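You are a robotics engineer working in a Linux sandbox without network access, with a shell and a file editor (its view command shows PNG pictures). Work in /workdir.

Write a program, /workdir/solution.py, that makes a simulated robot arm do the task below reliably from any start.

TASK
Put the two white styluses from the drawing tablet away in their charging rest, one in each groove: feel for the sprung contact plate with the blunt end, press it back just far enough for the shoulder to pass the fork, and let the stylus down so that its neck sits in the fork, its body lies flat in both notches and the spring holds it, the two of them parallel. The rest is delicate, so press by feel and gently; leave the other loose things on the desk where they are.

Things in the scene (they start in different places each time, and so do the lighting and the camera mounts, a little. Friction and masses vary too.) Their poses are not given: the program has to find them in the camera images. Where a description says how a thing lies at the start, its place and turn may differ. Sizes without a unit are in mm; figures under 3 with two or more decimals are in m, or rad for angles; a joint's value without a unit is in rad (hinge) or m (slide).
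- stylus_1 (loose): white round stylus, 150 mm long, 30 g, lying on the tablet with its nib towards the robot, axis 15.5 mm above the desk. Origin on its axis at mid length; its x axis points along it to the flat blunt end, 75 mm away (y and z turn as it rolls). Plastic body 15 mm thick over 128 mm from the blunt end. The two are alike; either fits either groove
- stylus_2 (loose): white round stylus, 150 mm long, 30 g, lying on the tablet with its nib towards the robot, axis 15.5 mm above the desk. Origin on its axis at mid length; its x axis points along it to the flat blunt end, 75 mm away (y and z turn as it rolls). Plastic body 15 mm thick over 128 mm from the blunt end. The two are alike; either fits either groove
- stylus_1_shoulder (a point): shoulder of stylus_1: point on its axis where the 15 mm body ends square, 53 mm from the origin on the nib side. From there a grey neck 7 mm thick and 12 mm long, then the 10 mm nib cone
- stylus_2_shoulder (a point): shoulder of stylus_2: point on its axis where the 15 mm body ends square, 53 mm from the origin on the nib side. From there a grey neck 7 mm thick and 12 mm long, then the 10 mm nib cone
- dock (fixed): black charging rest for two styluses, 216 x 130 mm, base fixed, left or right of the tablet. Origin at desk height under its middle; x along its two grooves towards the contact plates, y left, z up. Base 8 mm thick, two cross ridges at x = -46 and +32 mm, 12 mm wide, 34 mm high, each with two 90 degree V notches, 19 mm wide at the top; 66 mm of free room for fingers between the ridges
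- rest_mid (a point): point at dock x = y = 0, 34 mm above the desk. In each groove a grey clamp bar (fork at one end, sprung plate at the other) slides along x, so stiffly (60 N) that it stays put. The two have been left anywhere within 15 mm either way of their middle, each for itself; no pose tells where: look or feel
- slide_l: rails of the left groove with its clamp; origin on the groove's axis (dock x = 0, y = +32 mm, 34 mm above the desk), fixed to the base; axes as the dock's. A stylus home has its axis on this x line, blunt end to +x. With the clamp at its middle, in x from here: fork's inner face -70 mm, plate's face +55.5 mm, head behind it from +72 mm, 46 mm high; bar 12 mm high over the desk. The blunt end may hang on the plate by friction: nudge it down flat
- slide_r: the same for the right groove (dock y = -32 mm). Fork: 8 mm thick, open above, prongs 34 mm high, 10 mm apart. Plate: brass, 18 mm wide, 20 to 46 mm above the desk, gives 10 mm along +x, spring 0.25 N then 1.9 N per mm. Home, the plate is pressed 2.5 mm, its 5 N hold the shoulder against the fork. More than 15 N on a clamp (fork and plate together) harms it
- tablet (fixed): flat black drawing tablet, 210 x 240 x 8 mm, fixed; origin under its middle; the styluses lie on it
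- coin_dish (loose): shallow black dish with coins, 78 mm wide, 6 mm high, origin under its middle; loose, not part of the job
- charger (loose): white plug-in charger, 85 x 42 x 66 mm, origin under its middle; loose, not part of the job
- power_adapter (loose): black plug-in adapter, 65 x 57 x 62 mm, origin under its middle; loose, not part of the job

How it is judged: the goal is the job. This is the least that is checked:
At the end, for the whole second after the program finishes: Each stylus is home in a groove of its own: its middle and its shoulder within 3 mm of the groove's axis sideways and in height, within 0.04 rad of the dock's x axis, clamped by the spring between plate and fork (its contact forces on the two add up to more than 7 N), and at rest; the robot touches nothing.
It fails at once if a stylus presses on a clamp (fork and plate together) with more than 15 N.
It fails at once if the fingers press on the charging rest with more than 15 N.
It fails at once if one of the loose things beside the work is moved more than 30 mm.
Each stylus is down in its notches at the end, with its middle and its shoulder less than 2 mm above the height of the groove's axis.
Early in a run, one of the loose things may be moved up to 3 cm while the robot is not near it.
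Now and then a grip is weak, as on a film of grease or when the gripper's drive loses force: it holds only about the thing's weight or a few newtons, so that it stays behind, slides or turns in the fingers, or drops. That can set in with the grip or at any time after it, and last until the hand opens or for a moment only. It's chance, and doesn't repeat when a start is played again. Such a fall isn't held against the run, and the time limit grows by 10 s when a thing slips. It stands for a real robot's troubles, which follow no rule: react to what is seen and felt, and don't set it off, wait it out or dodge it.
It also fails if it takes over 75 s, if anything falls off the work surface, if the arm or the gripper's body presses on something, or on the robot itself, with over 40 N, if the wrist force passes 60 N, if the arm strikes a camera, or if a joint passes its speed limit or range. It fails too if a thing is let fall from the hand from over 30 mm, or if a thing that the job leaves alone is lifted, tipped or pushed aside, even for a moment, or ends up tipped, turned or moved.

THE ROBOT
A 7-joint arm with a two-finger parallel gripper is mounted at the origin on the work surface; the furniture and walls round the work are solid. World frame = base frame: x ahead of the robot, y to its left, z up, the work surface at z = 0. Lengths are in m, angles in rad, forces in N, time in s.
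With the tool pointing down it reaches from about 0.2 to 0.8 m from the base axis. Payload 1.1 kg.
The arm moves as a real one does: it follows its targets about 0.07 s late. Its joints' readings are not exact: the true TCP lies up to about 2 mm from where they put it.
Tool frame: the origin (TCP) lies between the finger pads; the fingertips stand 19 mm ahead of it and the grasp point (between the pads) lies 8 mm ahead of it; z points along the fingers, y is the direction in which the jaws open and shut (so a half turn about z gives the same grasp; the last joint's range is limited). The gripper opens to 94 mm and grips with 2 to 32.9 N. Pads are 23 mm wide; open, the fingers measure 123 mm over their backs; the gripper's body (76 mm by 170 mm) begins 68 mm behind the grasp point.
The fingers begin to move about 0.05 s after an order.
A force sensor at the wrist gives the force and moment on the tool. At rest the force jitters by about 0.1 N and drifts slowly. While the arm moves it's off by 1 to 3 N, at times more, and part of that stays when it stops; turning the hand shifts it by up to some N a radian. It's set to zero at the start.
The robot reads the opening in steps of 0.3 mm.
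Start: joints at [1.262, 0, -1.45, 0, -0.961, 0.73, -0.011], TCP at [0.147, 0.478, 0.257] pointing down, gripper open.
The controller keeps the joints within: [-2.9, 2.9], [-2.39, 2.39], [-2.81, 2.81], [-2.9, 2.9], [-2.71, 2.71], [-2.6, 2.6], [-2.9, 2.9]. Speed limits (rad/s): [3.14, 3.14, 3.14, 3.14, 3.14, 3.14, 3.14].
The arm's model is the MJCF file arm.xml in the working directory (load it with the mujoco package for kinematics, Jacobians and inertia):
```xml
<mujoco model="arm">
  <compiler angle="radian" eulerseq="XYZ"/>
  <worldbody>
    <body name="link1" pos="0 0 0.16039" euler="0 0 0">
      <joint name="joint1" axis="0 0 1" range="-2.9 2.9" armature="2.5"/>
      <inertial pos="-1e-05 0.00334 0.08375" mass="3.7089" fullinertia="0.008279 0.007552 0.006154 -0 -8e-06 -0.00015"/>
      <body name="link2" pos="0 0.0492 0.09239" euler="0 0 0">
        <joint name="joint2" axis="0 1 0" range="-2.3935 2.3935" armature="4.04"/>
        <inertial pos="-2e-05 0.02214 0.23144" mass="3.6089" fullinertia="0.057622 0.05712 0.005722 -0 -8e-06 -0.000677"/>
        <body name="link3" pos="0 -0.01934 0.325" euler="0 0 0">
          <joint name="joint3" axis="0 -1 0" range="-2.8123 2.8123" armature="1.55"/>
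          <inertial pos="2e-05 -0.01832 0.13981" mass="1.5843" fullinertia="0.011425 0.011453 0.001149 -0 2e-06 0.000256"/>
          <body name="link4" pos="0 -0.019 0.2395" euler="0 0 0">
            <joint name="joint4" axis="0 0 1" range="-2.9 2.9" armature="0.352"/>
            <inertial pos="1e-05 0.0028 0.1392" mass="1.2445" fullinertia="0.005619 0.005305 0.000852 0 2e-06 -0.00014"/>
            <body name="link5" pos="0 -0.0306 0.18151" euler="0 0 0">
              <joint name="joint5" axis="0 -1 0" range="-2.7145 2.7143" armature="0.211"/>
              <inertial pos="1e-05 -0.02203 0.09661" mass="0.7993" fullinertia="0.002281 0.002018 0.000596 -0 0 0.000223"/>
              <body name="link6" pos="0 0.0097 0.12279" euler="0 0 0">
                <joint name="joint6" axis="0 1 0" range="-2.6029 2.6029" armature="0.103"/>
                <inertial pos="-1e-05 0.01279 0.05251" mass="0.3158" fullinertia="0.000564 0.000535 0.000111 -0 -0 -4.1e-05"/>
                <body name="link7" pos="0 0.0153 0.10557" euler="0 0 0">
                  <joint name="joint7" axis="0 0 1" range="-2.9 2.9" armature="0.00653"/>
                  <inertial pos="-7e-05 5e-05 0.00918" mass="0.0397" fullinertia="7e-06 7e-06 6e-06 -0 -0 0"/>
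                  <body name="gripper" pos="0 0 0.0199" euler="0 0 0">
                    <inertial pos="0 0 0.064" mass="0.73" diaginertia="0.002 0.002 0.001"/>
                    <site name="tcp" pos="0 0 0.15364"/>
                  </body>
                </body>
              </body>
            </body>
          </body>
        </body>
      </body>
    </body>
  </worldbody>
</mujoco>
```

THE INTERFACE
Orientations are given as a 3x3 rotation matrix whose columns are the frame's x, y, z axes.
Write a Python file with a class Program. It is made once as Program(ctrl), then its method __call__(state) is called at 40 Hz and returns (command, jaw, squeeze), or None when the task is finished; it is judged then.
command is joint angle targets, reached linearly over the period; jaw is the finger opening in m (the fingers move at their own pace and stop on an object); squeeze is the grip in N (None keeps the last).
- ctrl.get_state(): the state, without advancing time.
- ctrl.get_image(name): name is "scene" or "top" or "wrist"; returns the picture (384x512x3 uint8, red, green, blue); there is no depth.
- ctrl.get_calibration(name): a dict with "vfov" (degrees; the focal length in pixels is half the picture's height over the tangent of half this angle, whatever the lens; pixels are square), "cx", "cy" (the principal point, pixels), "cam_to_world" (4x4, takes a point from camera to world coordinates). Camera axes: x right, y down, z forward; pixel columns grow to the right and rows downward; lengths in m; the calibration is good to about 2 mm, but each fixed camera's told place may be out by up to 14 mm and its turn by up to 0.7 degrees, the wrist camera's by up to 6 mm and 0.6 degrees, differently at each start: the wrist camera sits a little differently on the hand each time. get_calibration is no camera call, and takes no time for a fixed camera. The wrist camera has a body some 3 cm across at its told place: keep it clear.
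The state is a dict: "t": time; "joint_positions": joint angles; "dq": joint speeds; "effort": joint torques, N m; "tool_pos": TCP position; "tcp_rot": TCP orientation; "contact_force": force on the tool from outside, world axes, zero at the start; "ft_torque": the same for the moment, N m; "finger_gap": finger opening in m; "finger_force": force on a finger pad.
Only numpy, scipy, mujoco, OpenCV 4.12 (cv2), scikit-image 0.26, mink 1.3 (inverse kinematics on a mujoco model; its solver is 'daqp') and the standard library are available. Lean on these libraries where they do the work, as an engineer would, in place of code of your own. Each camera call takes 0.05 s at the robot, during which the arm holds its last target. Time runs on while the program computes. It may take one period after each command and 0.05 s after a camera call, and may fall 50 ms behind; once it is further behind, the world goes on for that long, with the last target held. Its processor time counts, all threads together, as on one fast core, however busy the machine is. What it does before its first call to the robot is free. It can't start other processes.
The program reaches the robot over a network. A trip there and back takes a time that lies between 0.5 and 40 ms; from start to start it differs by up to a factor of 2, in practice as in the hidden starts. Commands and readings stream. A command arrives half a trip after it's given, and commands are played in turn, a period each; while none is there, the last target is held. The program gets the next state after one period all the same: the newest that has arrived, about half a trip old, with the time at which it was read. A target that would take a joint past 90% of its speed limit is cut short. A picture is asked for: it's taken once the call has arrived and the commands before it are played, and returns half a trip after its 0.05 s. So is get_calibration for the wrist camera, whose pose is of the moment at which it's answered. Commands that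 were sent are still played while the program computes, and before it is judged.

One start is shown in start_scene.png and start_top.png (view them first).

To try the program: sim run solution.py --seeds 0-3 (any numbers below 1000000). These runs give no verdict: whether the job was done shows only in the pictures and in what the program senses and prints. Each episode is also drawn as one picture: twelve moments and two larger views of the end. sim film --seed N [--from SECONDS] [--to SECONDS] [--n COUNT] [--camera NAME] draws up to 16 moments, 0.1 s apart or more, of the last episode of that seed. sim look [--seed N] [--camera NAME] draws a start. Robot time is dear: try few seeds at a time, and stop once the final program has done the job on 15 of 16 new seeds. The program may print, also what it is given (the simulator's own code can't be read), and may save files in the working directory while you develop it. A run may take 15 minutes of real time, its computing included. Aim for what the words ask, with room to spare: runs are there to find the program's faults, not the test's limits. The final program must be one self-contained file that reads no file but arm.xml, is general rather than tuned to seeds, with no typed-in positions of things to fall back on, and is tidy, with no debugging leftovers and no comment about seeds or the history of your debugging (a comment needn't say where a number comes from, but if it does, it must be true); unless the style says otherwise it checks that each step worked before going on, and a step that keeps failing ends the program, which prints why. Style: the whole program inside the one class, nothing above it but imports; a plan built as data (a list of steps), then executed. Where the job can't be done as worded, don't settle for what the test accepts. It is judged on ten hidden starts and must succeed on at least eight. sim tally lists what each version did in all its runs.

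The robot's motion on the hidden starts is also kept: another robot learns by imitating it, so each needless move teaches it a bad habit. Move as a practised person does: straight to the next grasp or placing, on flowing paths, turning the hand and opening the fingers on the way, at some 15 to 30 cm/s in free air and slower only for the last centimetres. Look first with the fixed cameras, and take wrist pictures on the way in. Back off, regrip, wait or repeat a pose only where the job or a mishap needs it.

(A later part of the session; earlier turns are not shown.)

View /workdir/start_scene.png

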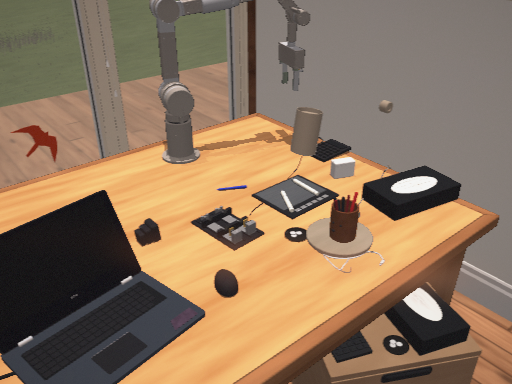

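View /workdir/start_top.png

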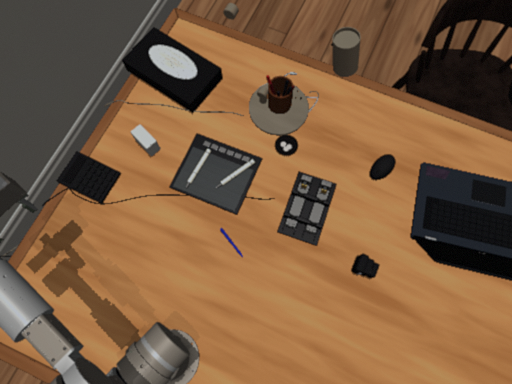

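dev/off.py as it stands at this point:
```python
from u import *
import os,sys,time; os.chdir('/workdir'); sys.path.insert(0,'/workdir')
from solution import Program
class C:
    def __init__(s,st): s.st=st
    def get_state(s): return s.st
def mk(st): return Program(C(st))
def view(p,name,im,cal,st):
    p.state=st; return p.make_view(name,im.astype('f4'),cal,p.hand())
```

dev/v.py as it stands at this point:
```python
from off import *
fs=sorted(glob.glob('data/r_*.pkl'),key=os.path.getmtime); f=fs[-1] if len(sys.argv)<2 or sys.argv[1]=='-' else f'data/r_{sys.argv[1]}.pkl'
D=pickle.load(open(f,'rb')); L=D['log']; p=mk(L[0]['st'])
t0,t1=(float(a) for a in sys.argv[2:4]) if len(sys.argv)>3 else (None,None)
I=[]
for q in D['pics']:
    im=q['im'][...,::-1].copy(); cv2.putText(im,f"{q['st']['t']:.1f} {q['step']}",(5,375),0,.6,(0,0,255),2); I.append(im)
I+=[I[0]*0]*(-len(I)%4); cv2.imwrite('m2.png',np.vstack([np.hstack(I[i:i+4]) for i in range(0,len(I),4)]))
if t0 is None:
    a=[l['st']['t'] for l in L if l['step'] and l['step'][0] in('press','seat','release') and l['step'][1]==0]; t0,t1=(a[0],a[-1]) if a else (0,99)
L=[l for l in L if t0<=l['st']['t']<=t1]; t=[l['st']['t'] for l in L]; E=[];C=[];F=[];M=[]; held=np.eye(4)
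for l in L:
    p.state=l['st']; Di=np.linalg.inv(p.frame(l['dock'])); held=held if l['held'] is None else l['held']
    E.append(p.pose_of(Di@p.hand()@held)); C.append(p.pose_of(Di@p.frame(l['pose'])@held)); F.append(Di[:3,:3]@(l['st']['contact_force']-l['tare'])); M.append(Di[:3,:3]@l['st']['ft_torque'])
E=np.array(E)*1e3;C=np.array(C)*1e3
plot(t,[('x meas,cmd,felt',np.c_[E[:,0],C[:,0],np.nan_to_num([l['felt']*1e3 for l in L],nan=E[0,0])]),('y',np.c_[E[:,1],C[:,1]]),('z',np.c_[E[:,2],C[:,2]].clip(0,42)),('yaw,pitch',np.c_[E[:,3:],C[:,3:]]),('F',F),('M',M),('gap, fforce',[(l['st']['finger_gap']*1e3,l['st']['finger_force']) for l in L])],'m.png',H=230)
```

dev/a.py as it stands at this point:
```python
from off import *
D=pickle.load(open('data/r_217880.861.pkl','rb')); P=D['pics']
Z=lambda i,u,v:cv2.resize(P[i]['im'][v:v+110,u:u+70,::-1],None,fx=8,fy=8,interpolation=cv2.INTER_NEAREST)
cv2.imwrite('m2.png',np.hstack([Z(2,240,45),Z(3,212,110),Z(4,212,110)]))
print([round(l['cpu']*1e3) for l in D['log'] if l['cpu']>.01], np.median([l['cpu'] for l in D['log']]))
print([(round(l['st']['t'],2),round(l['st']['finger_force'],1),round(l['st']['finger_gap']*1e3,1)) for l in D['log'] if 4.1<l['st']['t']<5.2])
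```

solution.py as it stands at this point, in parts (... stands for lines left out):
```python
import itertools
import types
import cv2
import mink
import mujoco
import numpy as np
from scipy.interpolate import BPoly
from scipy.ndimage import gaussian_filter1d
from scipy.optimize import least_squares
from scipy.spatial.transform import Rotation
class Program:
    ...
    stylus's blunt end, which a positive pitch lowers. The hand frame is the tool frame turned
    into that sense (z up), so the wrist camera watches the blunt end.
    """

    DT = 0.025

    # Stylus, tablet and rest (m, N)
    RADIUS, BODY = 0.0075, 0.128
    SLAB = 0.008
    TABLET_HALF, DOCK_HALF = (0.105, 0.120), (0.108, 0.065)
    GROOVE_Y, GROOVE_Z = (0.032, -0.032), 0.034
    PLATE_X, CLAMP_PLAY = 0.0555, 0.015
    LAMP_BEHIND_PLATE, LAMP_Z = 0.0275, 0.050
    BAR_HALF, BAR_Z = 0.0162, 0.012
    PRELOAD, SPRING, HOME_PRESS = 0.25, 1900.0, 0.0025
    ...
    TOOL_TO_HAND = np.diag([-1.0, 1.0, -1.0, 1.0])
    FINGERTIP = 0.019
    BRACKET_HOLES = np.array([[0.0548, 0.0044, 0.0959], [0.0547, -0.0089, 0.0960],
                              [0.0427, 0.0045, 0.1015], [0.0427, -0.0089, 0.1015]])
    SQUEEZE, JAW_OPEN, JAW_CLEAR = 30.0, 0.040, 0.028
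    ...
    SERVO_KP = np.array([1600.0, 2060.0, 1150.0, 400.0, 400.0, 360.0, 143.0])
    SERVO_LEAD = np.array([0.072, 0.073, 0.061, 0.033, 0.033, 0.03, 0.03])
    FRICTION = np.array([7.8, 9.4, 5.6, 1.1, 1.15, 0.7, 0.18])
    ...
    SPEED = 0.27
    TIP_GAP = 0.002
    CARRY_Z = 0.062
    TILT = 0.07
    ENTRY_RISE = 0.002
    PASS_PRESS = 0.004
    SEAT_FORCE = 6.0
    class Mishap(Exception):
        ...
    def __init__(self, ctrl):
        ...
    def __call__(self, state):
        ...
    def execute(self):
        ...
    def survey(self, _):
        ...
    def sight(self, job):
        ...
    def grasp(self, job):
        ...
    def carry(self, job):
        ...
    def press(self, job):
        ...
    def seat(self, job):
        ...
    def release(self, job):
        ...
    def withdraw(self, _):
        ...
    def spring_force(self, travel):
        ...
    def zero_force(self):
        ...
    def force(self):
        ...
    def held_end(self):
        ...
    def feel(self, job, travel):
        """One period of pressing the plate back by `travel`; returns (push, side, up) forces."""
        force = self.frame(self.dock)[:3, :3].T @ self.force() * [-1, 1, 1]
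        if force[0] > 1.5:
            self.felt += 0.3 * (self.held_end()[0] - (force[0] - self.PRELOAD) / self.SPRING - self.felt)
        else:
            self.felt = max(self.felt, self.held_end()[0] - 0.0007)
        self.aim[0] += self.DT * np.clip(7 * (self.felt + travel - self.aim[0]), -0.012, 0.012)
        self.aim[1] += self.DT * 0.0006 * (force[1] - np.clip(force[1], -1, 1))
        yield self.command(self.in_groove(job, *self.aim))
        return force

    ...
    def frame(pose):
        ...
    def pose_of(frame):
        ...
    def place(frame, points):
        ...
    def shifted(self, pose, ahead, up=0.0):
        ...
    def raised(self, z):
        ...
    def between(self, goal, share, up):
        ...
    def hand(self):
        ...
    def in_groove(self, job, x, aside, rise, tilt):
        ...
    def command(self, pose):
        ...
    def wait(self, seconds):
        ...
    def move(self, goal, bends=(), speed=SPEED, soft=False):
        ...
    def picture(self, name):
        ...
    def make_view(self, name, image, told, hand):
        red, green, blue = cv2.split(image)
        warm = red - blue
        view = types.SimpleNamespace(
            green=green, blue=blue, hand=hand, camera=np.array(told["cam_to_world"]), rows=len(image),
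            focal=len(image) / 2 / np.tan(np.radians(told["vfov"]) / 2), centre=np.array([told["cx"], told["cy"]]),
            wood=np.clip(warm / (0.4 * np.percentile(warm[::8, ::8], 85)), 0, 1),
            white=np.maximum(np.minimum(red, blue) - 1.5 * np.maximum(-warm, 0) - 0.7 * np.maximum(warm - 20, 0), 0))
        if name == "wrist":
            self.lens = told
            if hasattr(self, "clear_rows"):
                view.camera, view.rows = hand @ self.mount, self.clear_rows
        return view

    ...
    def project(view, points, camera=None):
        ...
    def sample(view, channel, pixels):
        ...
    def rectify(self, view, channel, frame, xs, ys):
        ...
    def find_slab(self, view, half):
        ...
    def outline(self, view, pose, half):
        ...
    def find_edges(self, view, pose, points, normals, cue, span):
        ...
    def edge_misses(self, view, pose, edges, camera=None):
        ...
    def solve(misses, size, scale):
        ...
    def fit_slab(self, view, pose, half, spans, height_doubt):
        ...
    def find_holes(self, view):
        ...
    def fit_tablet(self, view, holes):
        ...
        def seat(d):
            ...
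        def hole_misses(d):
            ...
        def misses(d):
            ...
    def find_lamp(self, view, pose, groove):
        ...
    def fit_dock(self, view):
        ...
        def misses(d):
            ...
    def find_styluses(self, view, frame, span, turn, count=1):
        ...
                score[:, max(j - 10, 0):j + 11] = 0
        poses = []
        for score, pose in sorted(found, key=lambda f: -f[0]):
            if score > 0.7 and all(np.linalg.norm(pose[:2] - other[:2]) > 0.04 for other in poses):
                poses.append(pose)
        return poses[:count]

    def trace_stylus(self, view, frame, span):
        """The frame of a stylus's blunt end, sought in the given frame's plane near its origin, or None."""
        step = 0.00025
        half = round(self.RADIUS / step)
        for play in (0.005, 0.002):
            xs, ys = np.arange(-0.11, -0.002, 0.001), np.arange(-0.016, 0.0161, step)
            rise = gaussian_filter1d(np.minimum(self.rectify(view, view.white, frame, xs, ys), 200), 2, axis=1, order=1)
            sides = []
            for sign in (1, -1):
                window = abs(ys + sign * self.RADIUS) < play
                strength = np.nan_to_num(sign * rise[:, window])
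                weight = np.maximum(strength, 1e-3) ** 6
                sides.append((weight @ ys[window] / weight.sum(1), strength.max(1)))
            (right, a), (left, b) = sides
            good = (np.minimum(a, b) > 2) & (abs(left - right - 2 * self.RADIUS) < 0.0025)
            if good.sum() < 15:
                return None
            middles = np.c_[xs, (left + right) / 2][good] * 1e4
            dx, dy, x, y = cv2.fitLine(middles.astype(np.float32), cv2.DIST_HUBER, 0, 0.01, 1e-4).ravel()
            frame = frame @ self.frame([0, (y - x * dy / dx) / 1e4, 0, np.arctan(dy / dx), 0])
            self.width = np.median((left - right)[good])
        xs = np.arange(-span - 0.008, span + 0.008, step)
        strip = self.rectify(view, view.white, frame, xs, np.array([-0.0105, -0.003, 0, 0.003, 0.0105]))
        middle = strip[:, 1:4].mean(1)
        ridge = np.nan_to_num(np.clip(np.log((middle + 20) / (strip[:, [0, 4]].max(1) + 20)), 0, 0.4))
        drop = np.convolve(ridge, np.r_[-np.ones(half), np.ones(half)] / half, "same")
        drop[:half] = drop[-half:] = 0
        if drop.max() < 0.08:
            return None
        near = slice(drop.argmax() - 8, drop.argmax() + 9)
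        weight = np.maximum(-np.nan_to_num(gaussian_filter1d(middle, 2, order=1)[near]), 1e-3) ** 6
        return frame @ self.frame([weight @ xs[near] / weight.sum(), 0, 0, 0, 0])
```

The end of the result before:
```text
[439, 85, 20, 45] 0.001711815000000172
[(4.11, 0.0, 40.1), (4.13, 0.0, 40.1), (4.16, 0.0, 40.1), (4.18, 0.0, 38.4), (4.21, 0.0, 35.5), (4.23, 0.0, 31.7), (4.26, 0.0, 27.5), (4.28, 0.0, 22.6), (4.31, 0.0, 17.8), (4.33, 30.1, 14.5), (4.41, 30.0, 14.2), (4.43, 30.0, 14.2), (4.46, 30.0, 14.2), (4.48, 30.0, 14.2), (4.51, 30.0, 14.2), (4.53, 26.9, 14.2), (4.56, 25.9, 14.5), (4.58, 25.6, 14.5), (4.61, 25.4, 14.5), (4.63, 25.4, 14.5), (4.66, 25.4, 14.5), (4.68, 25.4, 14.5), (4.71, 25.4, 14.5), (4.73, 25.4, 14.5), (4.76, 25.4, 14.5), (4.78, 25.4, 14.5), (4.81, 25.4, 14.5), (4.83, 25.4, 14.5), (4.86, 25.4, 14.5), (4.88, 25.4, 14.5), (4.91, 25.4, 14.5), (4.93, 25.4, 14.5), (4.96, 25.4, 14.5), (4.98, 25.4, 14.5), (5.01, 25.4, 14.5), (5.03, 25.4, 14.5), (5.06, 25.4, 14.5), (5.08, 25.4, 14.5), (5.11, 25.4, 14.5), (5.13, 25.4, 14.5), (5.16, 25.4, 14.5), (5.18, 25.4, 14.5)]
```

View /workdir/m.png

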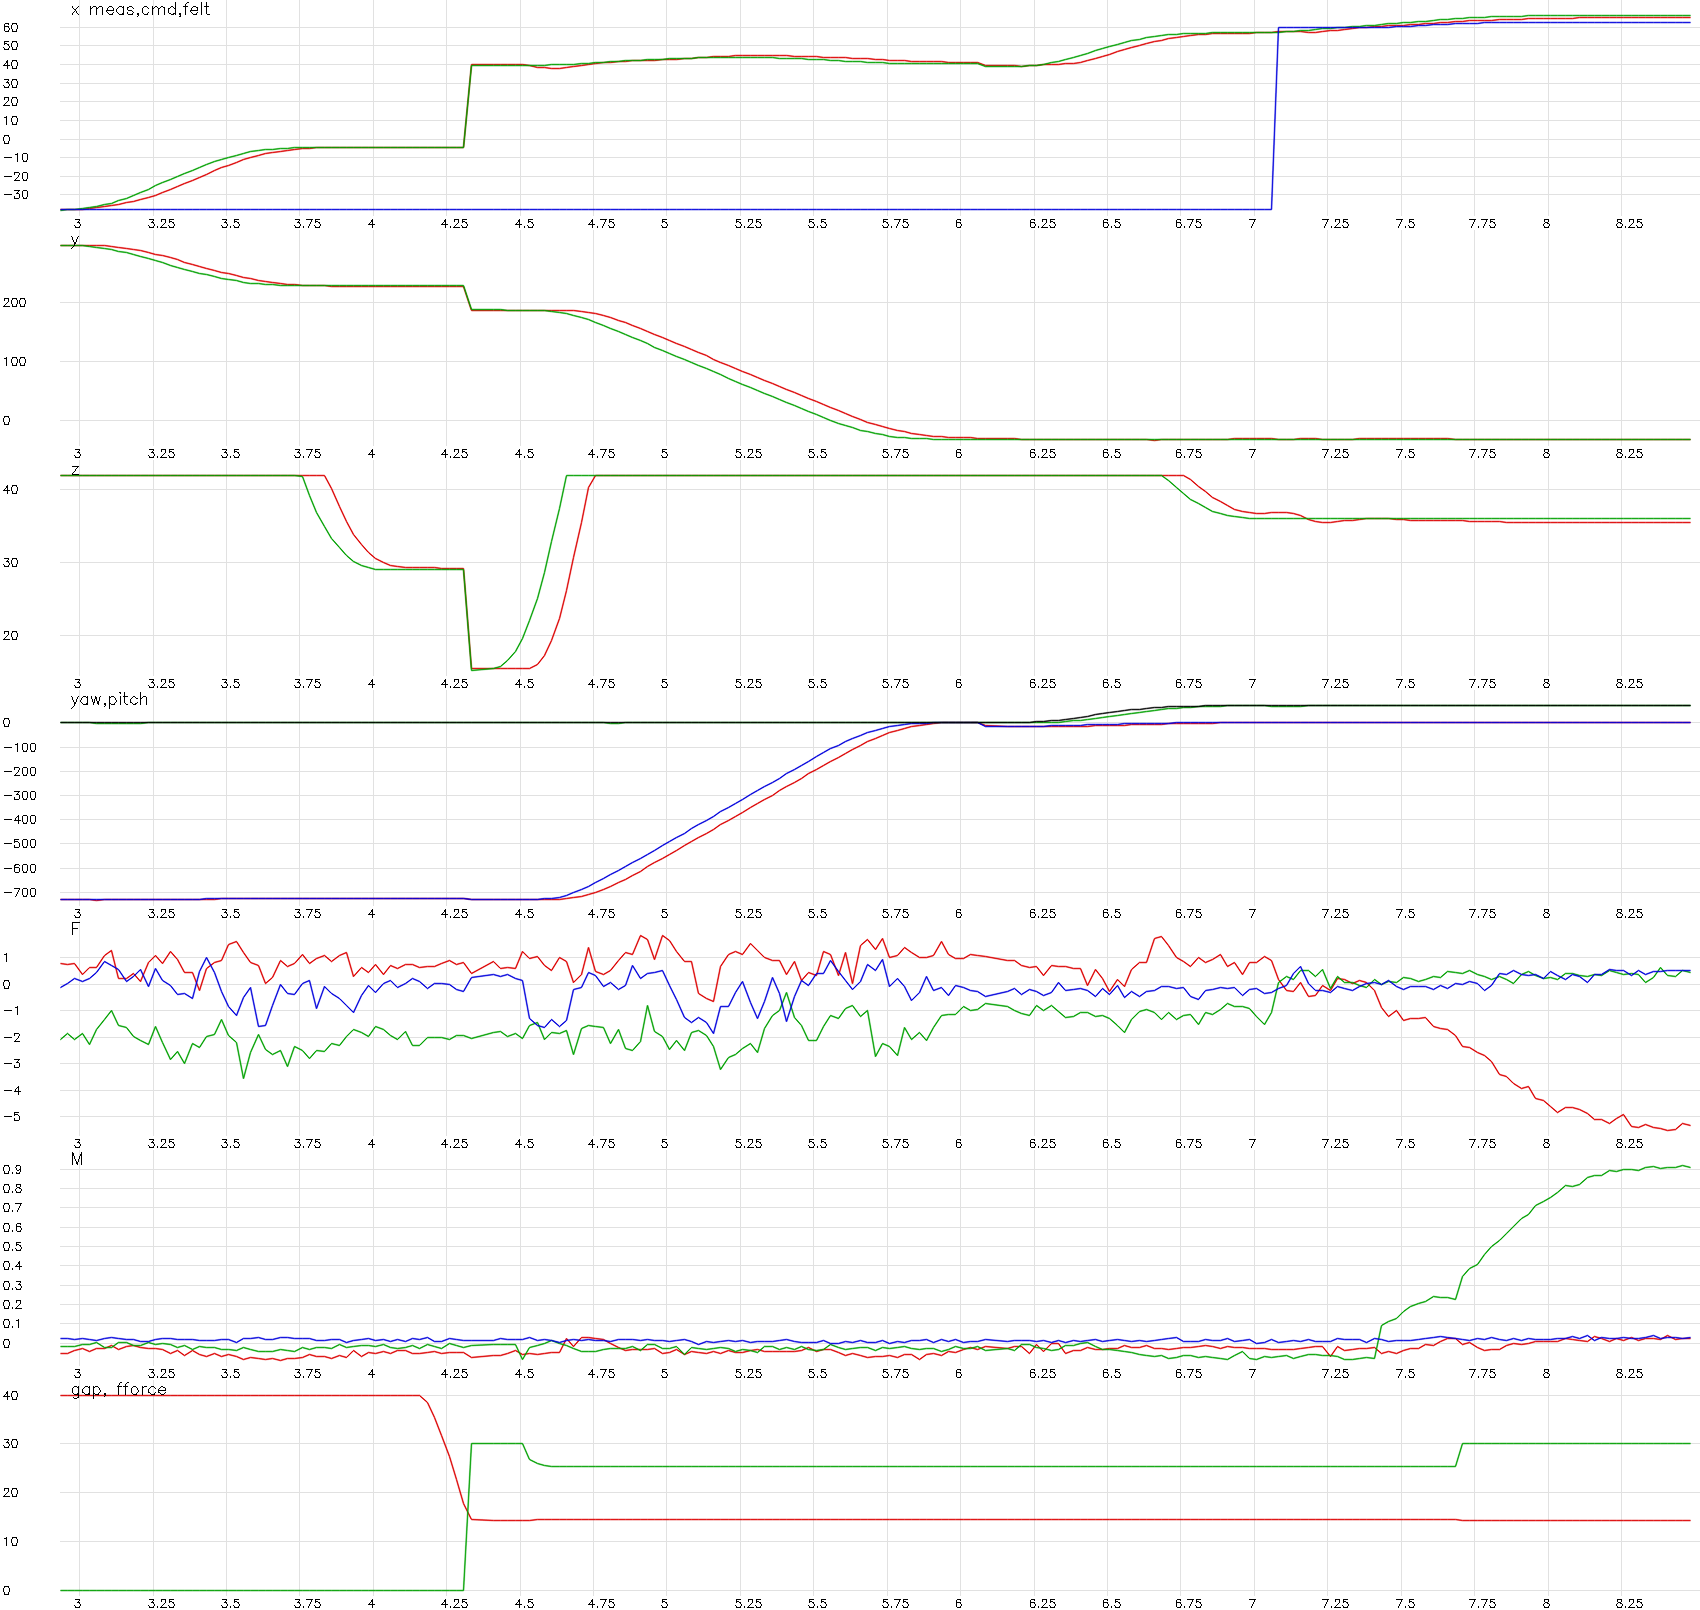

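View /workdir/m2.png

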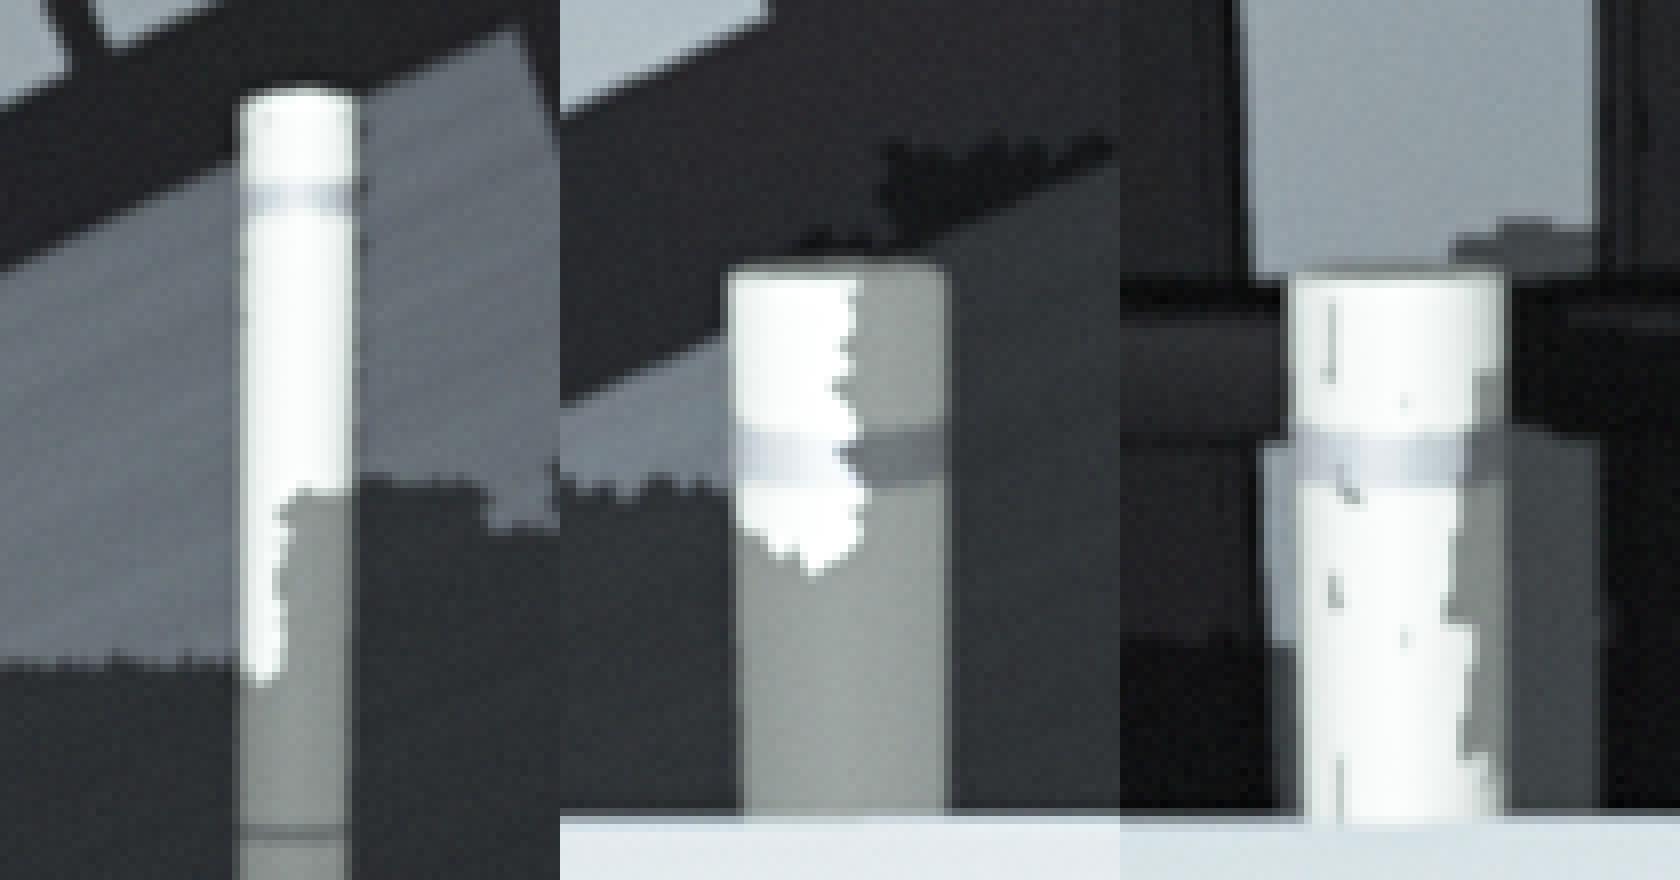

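```bash
cd /workdir; python - <<'E'
s=open('solution.py').read()
a=s.index('    def trace_stylus')
s=s[:a]+'''    def trace_stylus(self, view, frame, span):
        """The frame of a stylus's blunt end, sought in the given frame's plane near its origin, or None.

        The body's two edges give its line, and the bluish ring near the blunt end its place on that line.
        """
        step = 0.00025
        xs, ys = np.arange(-0.11, -0.002, 0.001), np.arange(-0.016, 0.0161, step)
        for play, core in ((0.005, 0.002), (0.002, 0.0063)):
            strip = self.rectify(view, view.white, frame, xs, ys)
            # Capping each row at its dimmest part of the body hides the edges of shadows on it.
            strip = np.minimum(strip, np.minimum(strip[:, abs(ys) < core].min(1, keepdims=True), 150))
            rise = gaussian_filter1d(strip, 2, axis=1, order=1)
            sides = []
            for sign in (1, -1):
                window = abs(ys + sign * self.RADIUS) < play
                strength = np.nan_to_num(sign * rise[:, window])
                weight = np.maximum(strength, 1e-3) ** 6
                sides.append((weight @ ys[window] / weight.sum(1), strength.max(1)))
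            (right, a), (left, b) = sides
            good = (np.minimum(a, b) > 1.2) & (abs(left - right - 2 * self.RADIUS) < 0.0025)
            if good.sum() < 12:
                return None
            middles = np.c_[xs, (left + right) / 2][good] * 1e4
            dx, dy, x, y = cv2.fitLine(middles.astype(np.float32), cv2.DIST_HUBER, 0, 0.01, 1e-4).ravel()
            frame = frame @ self.frame([0, (y - x * dy / dx) / 1e4, 0, np.arctan(dy / dx), 0])
            self.width = np.median((left - right)[good])
        xs, turn = np.arange(-span - 0.006, span + 0.006, step), np.linspace(-0.9, 0.9, 13)
        eye = self.place(np.linalg.inv(frame), view.camera[:3, 3])
        turn += np.arctan2(eye[1], eye[2])
        skin = np.stack(np.broadcast_arrays(xs[:, None] - self.RING, self.RADIUS * np.sin(turn), self.RADIUS * np.cos(turn)), -1)
        tint = gaussian_filter1d(self.sample(view, view.tint, self.project(view, self.place(frame, skin))).mean(1), 3)
        ring = np.nan_to_num(tint[20:-20] - np.maximum(tint[:-40], tint[40:]))
        self.ring = ring
        if ring.max() < 0.008:
            return None
        weight = np.maximum(ring - 0.4 * ring.max(), 0) * (abs(np.arange(len(ring)) - ring.argmax()) < 12)
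        return frame @ self.frame([weight @ xs[20:-20] / weight.sum(), 0, 0, 0, 0])
'''
s=s.replace("RADIUS, BODY = 0.0075, 0.128","RADIUS, BODY, RING = 0.0075, 0.128, 0.012")
s=s.replace("            wood=np.clip","            tint=(blue - green) / (green + 20),\n            wood=np.clip")
a=s.index("        if force[0] > 1.5:"); b=s.index("        self.aim[1] +=")
s=s[:a]+'''        self.felt = self.held_end()[0] - max(force[0] - self.PRELOAD, 0) / self.SPRING
        if force[2] < 3:
            self.aim[0] += self.DT * np.clip(0.0025 * (self.spring_force(travel) - force[0]), -0.012, 0.012)
'''+s[b:]
open('solution.py','w').write(s)
E
cd dev; cat > a.py <<'E'
from off import *
D=pickle.load(open('data/r_217880.861.pkl','rb')); P=D['pics']; ev={(e[0],e[1]):e[3] for e in D['ev']}
p=mk(P[0]['st']); p.mount=ev['survey',None]['mount']; p.clear_rows=207
for i in (2,3,4):
    v=view(p,'wrist',P[i]['im'],P[1]['cal'],P[i]['st'])
    F=p.frame(p.shifted(ev['sight',0]['styluses'][0],.064)) if i==2 else v.hand@ev['grasp',0]['held']
    e=p.trace_stylus(v,F,.025 if i==2 else .012); print(p.pose_of(np.linalg.inv(F)@e)*1e3,p.width,(p.ring[::4]*1e3).round())
E
python a.py; cd ..; python dev/mk.py;  sim run dev/run.py --seeds 1-2; cd dev; python v.py
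```

View /workdir/m.png

View /workdir/m2.png

```text
[-1.756   0.0337  0.     -0.0422 -0.    ] 0.015637780238565376 [ -0.   0.   0.  -0.  -0.  -0.  -1.  -1.  -0.   0.   0.   0.   1.   0.  -0.  -0.  -1.  -7. -18. -25. -22. -10.   4.  16.  24.  21.  10.  -4. -16.
 -24. -21. -11. -10. -26. -33. -33. -27. -11.   2.   6.   7.   3.  -1.  -2.  -6.  -7.  -6. -10. -10. -10. -13. -12.]
[-0.3002  0.2229 -0.      6.7415  0.    ] 0.015506566051855653 [ -0.  -3.  -5.  -7.  -7. -11. -20. -28. -30. -21.  -3.  15.  27.  30.  21.   3. -15. -27. -30. -22.  -9. -12. -44. -65. -68. -68.]
[-0.3113  0.3114 -0.      1.4235  0.    ] 0.01583354175041415 [ -1.  -2.  -2.  -2.  -2.  -5. -18. -30. -30. -22.  -4.  16.  28.  30.  22.   4. -16. -28. -30. -22.  -8. -16. -35. -41. -42. -41.]
seed 1: ran (16.18 s, 0.3 s of it while the program computed)
  peaks (forces smoothed over 0.04 s; joint_speed as a share of its limit): {'wrist_N': 15.99, 'joint_speed': 0.22}
  printed:
    2.71 survey None mount [ 74.36 -12.16 138.32] tab [541.21 170.94   1.   151.74   0.  ] dock [ 573.29 -146.62    1.    171.49    0.  ]
    2.71 sight 0 [543.62 106.01  16.5  -43.2    0.  ]
    4.21 grasp 0 held [ 61.54  -0.18 -13.77  -0.42   0.  ] gap 14.2
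    5.98 carry 0 dock [ 572.2  -148.62    1.03  175.95    0.  ] pl [38.  64.7] held [ 61.59  -0.15 -13.77  -5.39   0.  ]
    8.03 press 0 end [ 68.54 -31.74  35.01  -0.39  75.29] felt-seen 0.12 F [-7.23 -0.33  1.98]
    9.26 seat 0 end [ 69.11 -30.05  33.59   8.64  20.05] felt-seen -2.55 F [-13.4   -2.8    8.91]
    9.61 release 0 home None
    11.68 sight 1 [541.27 235.6   16.5  440.09   0.  ]
    12.81 grasp 1 held [ 63.04   0.01 -13.35   3.78   0.  ] gap 14.2
    14.83 carry 1 dock [ 572.58 -148.51    0.97  176.42    0.  ] pl [38.   64.67] held [ 61.59  -0.15 -13.77  -5.39   0.  ]
    stopping, carry failed: no stylus is to be seen in the hand
    id 218024.067
seed 2: ran (7.36 s, 0.25 s of it while the program computed)
  peaks (forces smoothed over 0.04 s; joint_speed as a share of its limit): {'wrist_N': 1.44, 'joint_speed': 0.24}
  printed:
    2.88 survey None mount [ 76.06  -8.23 139.16] tab [ 533.21  143.46    0.49 -158.48    0.  ] dock [ 563.99 -148.56    0.49 -270.28    0.  ]
    2.88 sight 0 [ 538.71   93.04   15.99 -500.62    0.  ]
    4.36 grasp 0 held [ 61.78  -1.54 -13.76  -1.92  -0.  ] gap 14.2
    6.06 carry 0 dock [ 564.68 -146.04    0.18 -261.5     0.  ] pl [55.31 52.45] held [ 61.78  -1.54 -13.76  -1.92  -0.  ]
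    stopping, carry failed: no stylus is to be seen in the hand
    id 218024.060
seed 1 drawn, picture: /workdir/pics/film_6_1.png
seed 2 drawn, picture: /workdir/pics/film_6_2.png
2 run
```

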